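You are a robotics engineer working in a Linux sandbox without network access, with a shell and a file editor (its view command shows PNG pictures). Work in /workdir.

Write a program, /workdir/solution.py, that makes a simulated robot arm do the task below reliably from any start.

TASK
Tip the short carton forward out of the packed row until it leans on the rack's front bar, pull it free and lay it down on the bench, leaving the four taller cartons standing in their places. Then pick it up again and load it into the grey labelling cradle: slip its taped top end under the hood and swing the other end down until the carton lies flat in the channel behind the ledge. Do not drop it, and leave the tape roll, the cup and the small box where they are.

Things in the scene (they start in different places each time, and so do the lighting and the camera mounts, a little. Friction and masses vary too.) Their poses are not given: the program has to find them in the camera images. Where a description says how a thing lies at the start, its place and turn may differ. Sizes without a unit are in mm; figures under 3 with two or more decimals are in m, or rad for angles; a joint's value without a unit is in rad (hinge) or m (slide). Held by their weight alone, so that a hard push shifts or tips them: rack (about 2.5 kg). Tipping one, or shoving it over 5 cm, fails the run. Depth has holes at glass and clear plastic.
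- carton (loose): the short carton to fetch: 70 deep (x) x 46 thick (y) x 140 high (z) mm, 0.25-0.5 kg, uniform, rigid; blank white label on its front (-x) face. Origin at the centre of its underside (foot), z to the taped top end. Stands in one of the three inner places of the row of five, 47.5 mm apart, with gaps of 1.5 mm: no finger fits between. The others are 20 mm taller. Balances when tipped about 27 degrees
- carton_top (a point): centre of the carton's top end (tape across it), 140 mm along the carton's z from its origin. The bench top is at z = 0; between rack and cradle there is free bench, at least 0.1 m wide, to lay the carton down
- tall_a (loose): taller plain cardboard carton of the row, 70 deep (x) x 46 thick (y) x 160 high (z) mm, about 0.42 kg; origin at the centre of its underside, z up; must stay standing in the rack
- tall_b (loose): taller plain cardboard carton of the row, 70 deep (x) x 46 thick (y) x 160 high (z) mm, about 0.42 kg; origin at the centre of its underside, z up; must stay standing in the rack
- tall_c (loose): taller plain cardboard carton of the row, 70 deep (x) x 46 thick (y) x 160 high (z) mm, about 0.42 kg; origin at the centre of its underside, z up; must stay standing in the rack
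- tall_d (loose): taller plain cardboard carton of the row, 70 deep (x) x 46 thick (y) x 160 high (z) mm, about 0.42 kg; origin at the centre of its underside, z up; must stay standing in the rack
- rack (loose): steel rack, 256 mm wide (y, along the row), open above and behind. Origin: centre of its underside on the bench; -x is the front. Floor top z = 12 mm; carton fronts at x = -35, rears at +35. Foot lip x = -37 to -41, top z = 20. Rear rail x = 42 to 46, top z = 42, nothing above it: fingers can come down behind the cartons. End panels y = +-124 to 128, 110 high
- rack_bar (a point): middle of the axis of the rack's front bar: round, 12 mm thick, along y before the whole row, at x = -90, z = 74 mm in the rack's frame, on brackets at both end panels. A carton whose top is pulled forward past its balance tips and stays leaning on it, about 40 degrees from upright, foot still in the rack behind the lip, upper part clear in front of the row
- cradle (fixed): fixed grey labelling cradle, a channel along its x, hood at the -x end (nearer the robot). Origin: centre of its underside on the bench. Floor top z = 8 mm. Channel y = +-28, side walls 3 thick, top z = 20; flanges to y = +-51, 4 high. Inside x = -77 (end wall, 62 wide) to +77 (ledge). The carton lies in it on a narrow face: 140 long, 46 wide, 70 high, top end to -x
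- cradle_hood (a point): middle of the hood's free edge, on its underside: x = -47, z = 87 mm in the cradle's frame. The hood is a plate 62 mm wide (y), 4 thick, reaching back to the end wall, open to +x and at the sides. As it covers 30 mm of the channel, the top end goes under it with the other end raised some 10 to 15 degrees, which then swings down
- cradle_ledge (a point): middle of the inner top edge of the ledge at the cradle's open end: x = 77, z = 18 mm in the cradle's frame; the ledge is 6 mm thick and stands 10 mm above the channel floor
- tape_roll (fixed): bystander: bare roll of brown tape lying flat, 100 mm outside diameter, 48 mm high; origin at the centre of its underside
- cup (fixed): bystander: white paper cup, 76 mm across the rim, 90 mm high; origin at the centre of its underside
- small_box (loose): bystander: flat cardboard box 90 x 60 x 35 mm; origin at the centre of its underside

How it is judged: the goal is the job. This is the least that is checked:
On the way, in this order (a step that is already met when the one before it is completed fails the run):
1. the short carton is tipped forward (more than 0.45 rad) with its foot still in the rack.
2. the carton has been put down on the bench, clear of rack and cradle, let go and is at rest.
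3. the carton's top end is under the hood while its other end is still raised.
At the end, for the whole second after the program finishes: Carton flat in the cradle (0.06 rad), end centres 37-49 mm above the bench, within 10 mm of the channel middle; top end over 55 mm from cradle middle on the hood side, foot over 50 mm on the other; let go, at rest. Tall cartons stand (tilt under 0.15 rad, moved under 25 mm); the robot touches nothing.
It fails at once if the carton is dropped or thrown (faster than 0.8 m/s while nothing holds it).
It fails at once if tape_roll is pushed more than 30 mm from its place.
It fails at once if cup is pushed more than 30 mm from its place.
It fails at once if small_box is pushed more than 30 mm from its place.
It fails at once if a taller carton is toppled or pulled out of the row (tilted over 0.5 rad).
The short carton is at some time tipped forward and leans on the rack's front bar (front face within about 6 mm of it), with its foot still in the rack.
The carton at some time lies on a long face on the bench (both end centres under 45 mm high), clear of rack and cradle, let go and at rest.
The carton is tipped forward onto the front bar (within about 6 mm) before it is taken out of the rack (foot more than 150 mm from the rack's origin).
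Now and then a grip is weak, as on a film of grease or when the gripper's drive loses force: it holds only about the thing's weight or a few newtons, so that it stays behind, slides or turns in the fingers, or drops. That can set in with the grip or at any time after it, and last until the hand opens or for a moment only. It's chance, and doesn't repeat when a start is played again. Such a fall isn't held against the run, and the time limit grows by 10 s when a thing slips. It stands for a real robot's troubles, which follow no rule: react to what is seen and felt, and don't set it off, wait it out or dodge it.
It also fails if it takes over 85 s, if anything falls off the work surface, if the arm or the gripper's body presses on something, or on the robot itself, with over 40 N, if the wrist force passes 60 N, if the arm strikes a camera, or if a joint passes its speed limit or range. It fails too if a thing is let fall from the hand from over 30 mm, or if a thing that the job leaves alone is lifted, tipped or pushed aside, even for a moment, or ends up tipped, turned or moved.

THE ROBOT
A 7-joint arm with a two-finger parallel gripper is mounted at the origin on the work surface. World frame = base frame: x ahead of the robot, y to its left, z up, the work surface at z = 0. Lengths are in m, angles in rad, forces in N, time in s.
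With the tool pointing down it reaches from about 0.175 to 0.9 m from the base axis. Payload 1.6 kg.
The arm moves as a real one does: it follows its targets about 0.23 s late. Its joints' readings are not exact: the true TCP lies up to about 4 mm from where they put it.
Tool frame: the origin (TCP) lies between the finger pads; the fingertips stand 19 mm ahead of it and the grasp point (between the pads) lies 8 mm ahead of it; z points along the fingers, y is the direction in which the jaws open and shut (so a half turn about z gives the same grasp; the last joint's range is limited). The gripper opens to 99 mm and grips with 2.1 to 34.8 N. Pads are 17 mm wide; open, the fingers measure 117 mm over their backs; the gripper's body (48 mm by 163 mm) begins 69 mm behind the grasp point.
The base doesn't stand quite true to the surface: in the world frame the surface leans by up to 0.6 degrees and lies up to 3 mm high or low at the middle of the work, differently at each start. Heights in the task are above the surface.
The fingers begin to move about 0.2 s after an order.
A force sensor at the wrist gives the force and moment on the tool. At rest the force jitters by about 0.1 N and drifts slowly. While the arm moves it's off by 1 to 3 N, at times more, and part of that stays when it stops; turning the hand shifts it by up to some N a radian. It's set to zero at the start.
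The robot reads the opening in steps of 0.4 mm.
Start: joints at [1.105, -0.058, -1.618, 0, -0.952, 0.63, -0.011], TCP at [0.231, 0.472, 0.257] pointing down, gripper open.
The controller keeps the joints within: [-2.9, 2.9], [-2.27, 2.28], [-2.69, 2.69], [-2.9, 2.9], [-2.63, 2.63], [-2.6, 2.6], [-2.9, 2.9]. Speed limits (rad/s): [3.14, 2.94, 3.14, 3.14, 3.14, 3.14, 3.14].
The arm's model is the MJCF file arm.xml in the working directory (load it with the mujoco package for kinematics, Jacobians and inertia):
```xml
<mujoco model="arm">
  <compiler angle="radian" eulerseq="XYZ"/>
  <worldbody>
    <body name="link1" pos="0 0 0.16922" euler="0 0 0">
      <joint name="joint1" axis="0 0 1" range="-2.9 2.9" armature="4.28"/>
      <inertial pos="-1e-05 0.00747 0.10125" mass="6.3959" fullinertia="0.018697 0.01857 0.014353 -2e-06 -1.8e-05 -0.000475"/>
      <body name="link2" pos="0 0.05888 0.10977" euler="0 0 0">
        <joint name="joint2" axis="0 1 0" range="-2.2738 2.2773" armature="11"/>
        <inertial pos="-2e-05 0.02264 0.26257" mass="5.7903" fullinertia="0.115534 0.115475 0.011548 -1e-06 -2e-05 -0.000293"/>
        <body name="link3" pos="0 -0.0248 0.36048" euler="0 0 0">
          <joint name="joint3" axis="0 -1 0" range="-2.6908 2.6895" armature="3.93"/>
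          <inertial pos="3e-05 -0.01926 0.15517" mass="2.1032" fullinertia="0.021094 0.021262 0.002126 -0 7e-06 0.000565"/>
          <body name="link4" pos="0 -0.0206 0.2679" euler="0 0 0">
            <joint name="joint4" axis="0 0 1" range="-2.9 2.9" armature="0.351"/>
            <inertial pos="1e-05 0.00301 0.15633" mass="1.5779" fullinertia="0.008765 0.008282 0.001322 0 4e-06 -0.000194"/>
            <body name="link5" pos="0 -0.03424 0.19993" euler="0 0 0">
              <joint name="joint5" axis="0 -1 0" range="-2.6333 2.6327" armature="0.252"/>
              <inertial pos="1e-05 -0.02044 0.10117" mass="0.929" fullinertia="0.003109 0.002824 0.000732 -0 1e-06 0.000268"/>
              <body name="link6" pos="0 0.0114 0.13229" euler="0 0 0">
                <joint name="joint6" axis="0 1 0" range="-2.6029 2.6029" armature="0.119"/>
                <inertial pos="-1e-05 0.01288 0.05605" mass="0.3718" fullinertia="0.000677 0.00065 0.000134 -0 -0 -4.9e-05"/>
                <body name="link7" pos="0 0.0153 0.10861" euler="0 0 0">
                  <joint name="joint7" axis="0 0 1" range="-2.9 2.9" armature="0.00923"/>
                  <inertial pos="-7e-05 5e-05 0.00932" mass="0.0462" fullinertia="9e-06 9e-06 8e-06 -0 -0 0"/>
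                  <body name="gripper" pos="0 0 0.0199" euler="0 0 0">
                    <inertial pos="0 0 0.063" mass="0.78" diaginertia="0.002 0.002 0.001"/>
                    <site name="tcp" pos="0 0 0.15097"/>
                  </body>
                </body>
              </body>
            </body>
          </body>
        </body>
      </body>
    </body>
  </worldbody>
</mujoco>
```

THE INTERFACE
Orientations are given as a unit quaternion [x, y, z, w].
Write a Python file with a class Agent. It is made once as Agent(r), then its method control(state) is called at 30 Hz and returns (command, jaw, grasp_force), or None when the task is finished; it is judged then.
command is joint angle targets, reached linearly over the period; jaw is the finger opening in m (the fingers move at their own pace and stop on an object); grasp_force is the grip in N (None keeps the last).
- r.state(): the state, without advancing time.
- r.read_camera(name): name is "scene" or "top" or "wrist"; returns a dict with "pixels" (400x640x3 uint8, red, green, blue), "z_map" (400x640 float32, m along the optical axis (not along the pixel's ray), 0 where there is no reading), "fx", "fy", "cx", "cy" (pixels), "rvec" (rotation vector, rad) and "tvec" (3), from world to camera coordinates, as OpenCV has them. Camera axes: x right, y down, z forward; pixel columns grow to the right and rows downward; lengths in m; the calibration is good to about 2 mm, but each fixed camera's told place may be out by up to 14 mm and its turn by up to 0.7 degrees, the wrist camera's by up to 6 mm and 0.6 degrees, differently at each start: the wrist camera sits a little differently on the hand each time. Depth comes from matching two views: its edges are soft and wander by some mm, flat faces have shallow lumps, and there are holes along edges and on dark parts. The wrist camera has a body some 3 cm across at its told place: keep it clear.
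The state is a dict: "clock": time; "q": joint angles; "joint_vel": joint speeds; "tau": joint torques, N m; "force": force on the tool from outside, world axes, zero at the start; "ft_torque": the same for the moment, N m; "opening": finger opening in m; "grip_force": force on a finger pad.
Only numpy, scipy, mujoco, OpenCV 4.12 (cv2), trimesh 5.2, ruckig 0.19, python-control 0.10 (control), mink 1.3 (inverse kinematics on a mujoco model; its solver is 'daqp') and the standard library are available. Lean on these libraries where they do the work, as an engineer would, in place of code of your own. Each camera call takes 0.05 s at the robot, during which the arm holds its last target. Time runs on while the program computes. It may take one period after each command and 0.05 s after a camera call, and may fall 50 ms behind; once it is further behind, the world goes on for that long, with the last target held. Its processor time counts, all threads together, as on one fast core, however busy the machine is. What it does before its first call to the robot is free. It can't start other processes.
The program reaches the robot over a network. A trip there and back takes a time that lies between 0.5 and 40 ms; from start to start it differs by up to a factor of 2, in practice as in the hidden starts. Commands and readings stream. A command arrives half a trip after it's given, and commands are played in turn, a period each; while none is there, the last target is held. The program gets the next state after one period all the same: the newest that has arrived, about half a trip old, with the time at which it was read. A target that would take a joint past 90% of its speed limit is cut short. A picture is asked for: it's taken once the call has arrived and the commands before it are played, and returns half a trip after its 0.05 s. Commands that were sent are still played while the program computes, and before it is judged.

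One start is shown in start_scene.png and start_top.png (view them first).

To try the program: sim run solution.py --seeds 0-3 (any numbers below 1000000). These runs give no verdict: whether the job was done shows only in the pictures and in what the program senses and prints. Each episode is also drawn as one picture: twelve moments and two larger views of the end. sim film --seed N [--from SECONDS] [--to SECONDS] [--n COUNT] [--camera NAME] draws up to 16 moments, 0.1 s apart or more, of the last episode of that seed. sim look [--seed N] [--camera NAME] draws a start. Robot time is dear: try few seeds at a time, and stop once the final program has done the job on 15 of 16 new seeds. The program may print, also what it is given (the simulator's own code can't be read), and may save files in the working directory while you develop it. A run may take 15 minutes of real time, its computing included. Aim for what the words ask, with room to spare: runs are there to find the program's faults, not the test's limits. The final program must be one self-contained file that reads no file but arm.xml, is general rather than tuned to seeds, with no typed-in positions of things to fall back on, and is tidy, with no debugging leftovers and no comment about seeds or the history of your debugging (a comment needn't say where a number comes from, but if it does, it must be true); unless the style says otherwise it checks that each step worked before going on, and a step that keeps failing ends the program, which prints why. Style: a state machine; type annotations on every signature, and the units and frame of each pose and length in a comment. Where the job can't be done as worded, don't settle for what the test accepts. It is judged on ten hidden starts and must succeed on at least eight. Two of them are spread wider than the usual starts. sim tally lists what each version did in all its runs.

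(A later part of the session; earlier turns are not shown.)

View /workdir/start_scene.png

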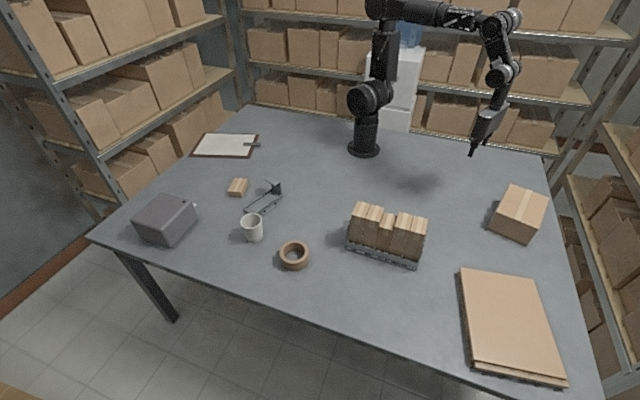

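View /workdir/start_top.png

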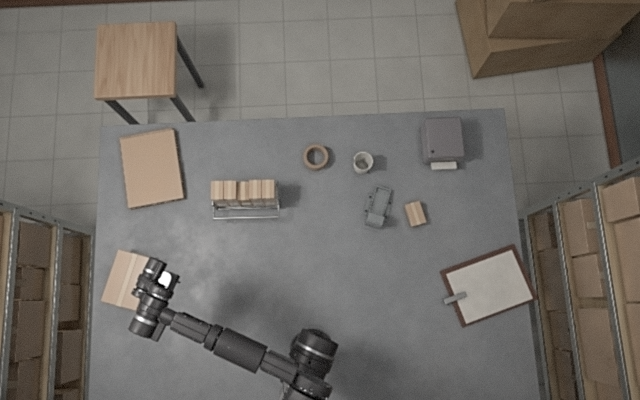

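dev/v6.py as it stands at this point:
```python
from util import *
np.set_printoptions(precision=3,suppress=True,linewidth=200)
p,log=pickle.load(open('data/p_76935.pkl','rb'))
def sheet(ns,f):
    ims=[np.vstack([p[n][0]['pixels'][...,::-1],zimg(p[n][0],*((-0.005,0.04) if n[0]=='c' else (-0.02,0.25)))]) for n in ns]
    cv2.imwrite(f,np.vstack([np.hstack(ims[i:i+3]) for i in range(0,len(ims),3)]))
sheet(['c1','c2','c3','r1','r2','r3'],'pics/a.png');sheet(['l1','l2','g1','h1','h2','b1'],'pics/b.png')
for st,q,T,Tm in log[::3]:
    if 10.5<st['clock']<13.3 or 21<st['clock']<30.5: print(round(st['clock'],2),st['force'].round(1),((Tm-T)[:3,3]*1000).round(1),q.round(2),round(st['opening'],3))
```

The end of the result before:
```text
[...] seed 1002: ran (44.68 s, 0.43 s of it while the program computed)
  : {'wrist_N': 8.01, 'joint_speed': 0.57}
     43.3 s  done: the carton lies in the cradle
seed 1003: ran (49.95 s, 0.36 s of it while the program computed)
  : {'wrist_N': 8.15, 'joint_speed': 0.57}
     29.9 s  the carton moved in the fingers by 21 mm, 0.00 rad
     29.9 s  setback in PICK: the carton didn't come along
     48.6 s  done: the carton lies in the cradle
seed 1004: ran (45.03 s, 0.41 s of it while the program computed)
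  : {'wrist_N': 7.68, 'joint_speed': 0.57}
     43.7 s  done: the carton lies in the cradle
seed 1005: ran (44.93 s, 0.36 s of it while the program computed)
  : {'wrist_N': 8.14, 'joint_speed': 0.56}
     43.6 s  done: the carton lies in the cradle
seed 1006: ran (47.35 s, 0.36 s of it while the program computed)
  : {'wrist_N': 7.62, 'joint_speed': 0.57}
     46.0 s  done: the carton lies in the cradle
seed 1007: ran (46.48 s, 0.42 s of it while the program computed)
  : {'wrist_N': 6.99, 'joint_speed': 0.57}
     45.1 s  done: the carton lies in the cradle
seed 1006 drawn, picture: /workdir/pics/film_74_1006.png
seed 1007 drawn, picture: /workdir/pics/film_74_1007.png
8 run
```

```bash
cd /workdir; sim run solution.py --seeds 1008-1015 > dev/o2.txt; grep -E "^seed .*(ran|stop)|peaks|setback|moved|done|giving|Error" dev/o2.txt | sed 's/peaks.*limit)//'
python - <<'E'
import cv2,glob,numpy as np
ims=[]
for s in range(1000,1016):
    im=cv2.imread(sorted(glob.glob(f'pics/film_*_{s}.png'))[-1])
    t=np.hstack([im[30:195,40:290],im[480:645,940:1190],cv2.resize(im[700:1030,130:470],(170,165)),cv2.resize(im[820:1020,730:1080],(289,165))]);cv2.putText(t,str(s),(2,158),0,.55,(0,255,255),2);ims.append(t)
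cv2.imwrite('pics/a.png',np.vstack([np.hstack(ims[i:i+2]) for i in range(0,16,2)]))
E
```

View /workdir/pics/a.png

```text
seed 1008: ran (42.58 s, 0.4 s of it while the program computed)
  : {'wrist_N': 7.28, 'joint_speed': 0.55}
     41.2 s  done: the carton lies in the cradle
seed 1009: ran (43.0 s, 0.41 s of it while the program computed)
  : {'wrist_N': 8.45, 'joint_speed': 0.57}
     41.6 s  done: the carton lies in the cradle
seed 1010: ran (43.42 s, 0.37 s of it while the program computed)
  : {'wrist_N': 7.8, 'joint_speed': 0.57}
     42.1 s  done: the carton lies in the cradle
seed 1011: ran (42.91 s, 0.36 s of it while the program computed)
  : {'wrist_N': 7.88, 'joint_speed': 0.57}
     41.5 s  done: the carton lies in the cradle
seed 1012: ran (42.91 s, 0.38 s of it while the program computed)
  : {'wrist_N': 7.37, 'joint_speed': 0.56}
     41.6 s  done: the carton lies in the cradle
seed 1013: ran (42.88 s, 0.38 s of it while the program computed)
  : {'wrist_N': 8.3, 'joint_speed': 0.57}
     41.5 s  done: the carton lies in the cradle
seed 1014: ran (44.26 s, 0.38 s of it while the program computed)
  : {'wrist_N': 6.6, 'joint_speed': 0.57}
     42.9 s  done: the carton lies in the cradle
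seed 1015: ran (45.56 s, 0.42 s of it while the program computed)
  : {'wrist_N': 8.1, 'joint_speed': 0.57}
     44.2 s  done: the carton lies in the cradle
```

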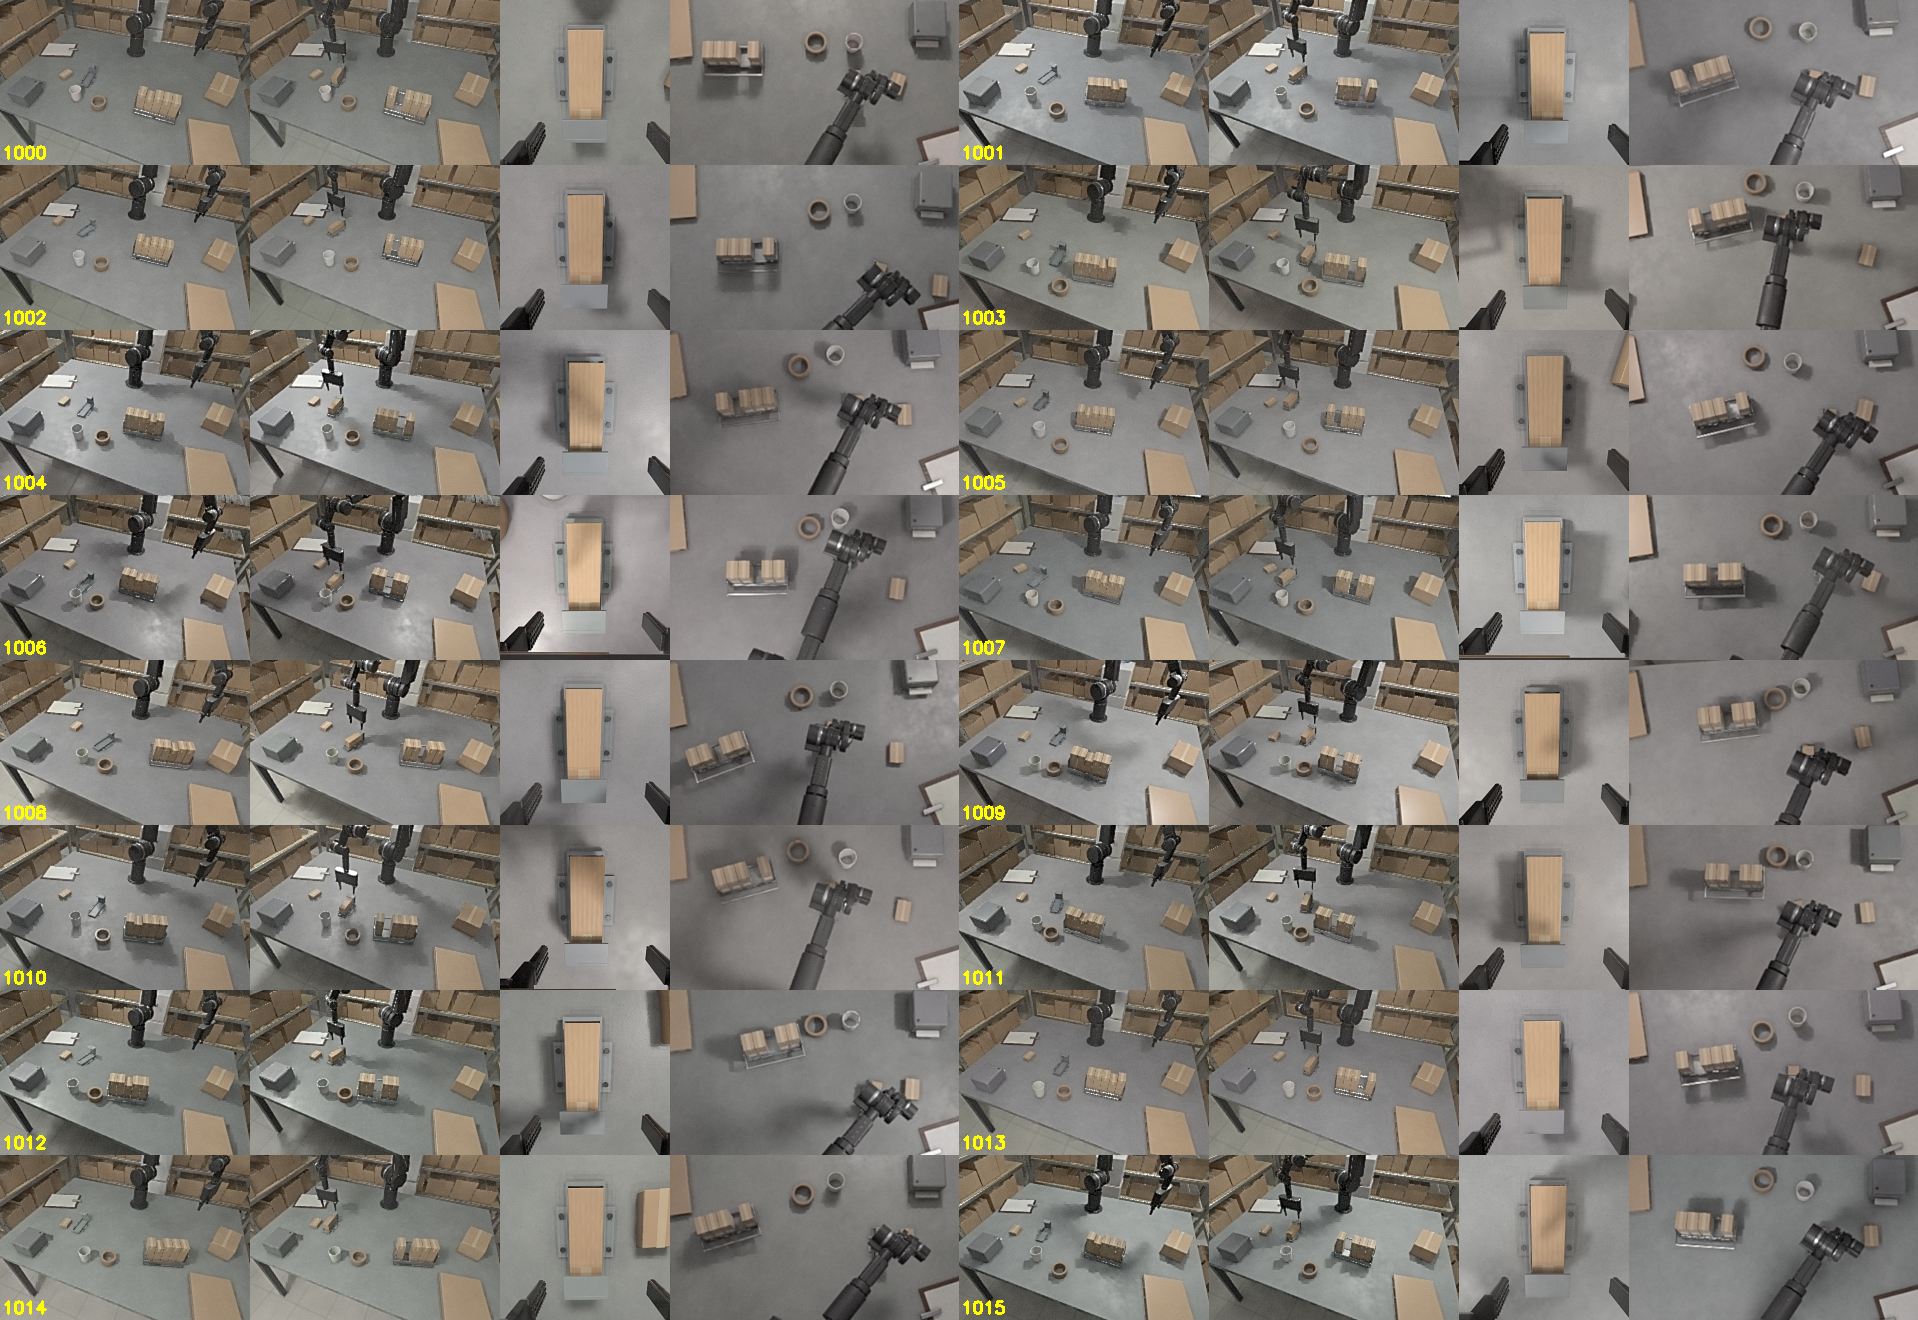

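```bash
cd /workdir; sed -n '/^seed 1001: ran/,/done/p' dev/o1.txt; p=$(sim film --seed 1001 --from 13.5 --to 66 --n 16 --camera wrist | grep -o '/workdir[^ ]*png' | tail -1); cp $p pics/b.png; sim tally | tail -25; grep -nE "seed|pickle|open\(" solution.py
```

View /workdir/pics/b.png

```text
seed 1001: ran (68.53 s, 0.46 s of it while the program computed)
  peaks (forces smoothed over 0.04 s; joint_speed as a share of its limit): {'wrist_N': 7.7, 'joint_speed': 0.55}
  printed:
      0.0 s  SURVEY
      0.2 s  FIND_CRADLE
      5.1 s  FIND_ROW
      7.7 s  TIP
     13.0 s  LOCATE
     14.0 s  PULL
     17.3 s  the carton moved in the fingers by 17 mm, 0.01 rad
     17.3 s  setback in PULL: the carton didn't come along
     17.4 s  RECOVER
     19.8 s  LOCATE
     21.1 s  PULL
     24.2 s  the carton moved in the fingers by 3 mm, 0.08 rad
     24.2 s  setback in PULL: the carton didn't come along
     24.4 s  RECOVER
     26.1 s  LOCATE
     27.5 s  PULL
     32.5 s  LAY
     36.3 s  the carton moved in the fingers by 9 mm, 0.00 rad
     38.2 s  LOCATE
     39.8 s  PICK
     44.2 s  LAY
     51.4 s  LOCATE
     53.4 s  PICK
     56.6 s  LOAD
     66.2 s  LOCATE
     67.2 s  done: the carton lies in the cradle
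versions 1-8: 55 runs
version 9, dev/inj.py: 1 runs, on seeds 5; peak wrist force 5 N, highest fall 58 mm, largest shift of a thing to be left alone 0 mm
version 10, dev/inj.py: 1 runs, on seeds 7; peak wrist force 8 N, highest fall 52 mm, largest shift of a thing to be left alone 0 mm
version 11, dev/inj.py: 1 runs, on seeds 1; peak wrist force 21 N, highest fall 77 mm, largest shift of a thing to be left alone 0 mm
version 12, dev/inj.py: 1 runs, on seeds 2; peak wrist force 6 N, highest fall 131 mm, largest shift of a thing to be left alone 1 mm
version 13, dev/inj.py: 1 runs, on seeds 5; peak wrist force 9 N, highest fall 57 mm, largest shift of a thing to be left alone 0 mm
version 14, dev/inj.py: 1 runs, on seeds 4; peak wrist force 8 N, highest fall 0 mm, largest shift of a thing to be left alone 0 mm
version 15, dev/inj.py: 1 runs, on seeds 3; peak wrist force 13 N, highest fall 17 mm, largest shift of a thing to be left alone 0 mm
version 16, dev/inj.py: 1 runs, on seeds 6; peak wrist force 8 N, highest fall 64 mm, largest shift of a thing to be left alone 2 mm
version 17, dev/inj.py: 1 runs, on seeds 4; peak wrist force 33 N, highest fall 0 mm, largest shift of a thing to be left alone 1 mm
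version 18, dev/inj.py: 1 runs, on seeds 4; peak wrist force 8 N, highest fall 1 mm, largest shift of a thing to be left alone 0 mm
version 19, dev/inj.py: 1 runs, on seeds 29; peak wrist force 8 N, highest fall 2 mm, largest shift of a thing to be left alone 0 mm
version 20, solution.py as it stands: 16 runs, on seeds 1000-1015; peak wrist force 8 N, highest fall 0 mm, largest shift of a thing to be left alone 2 mm
```

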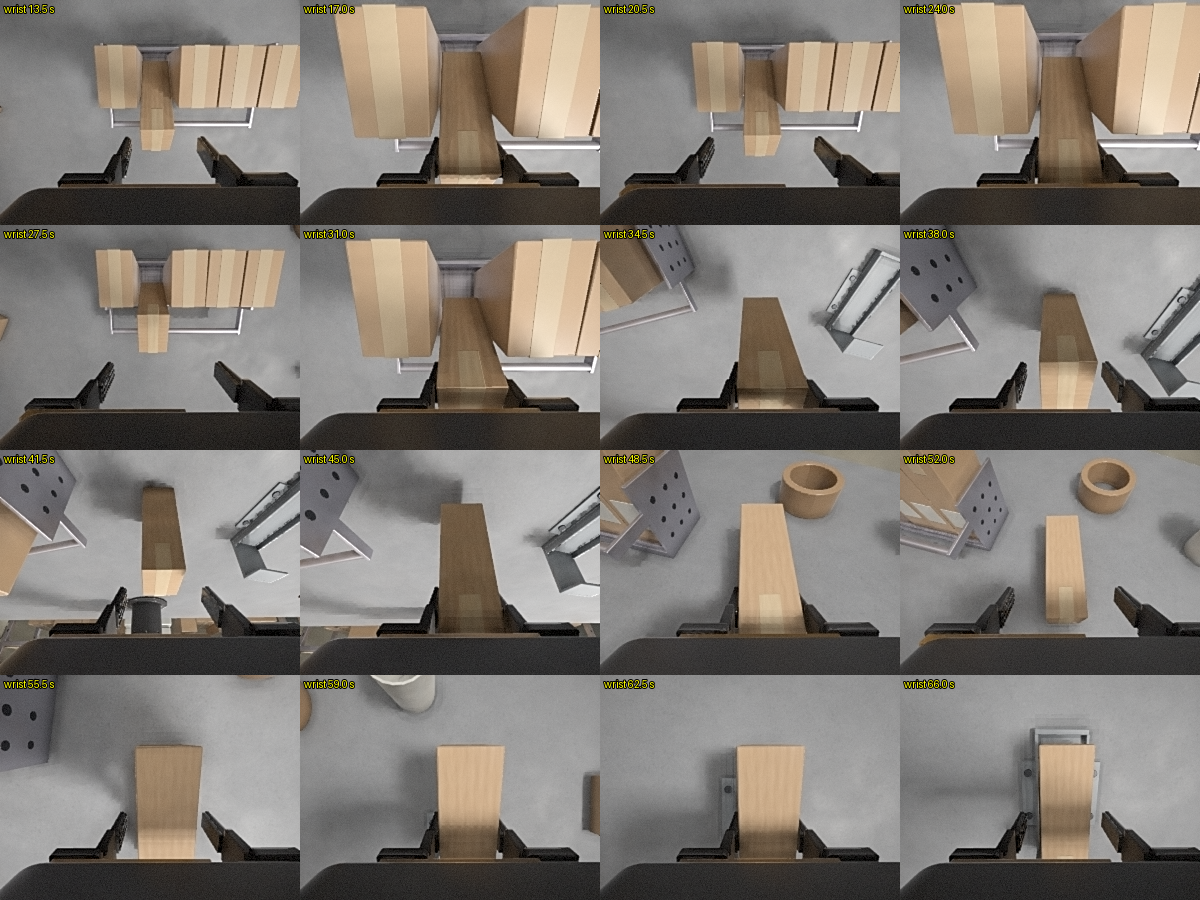

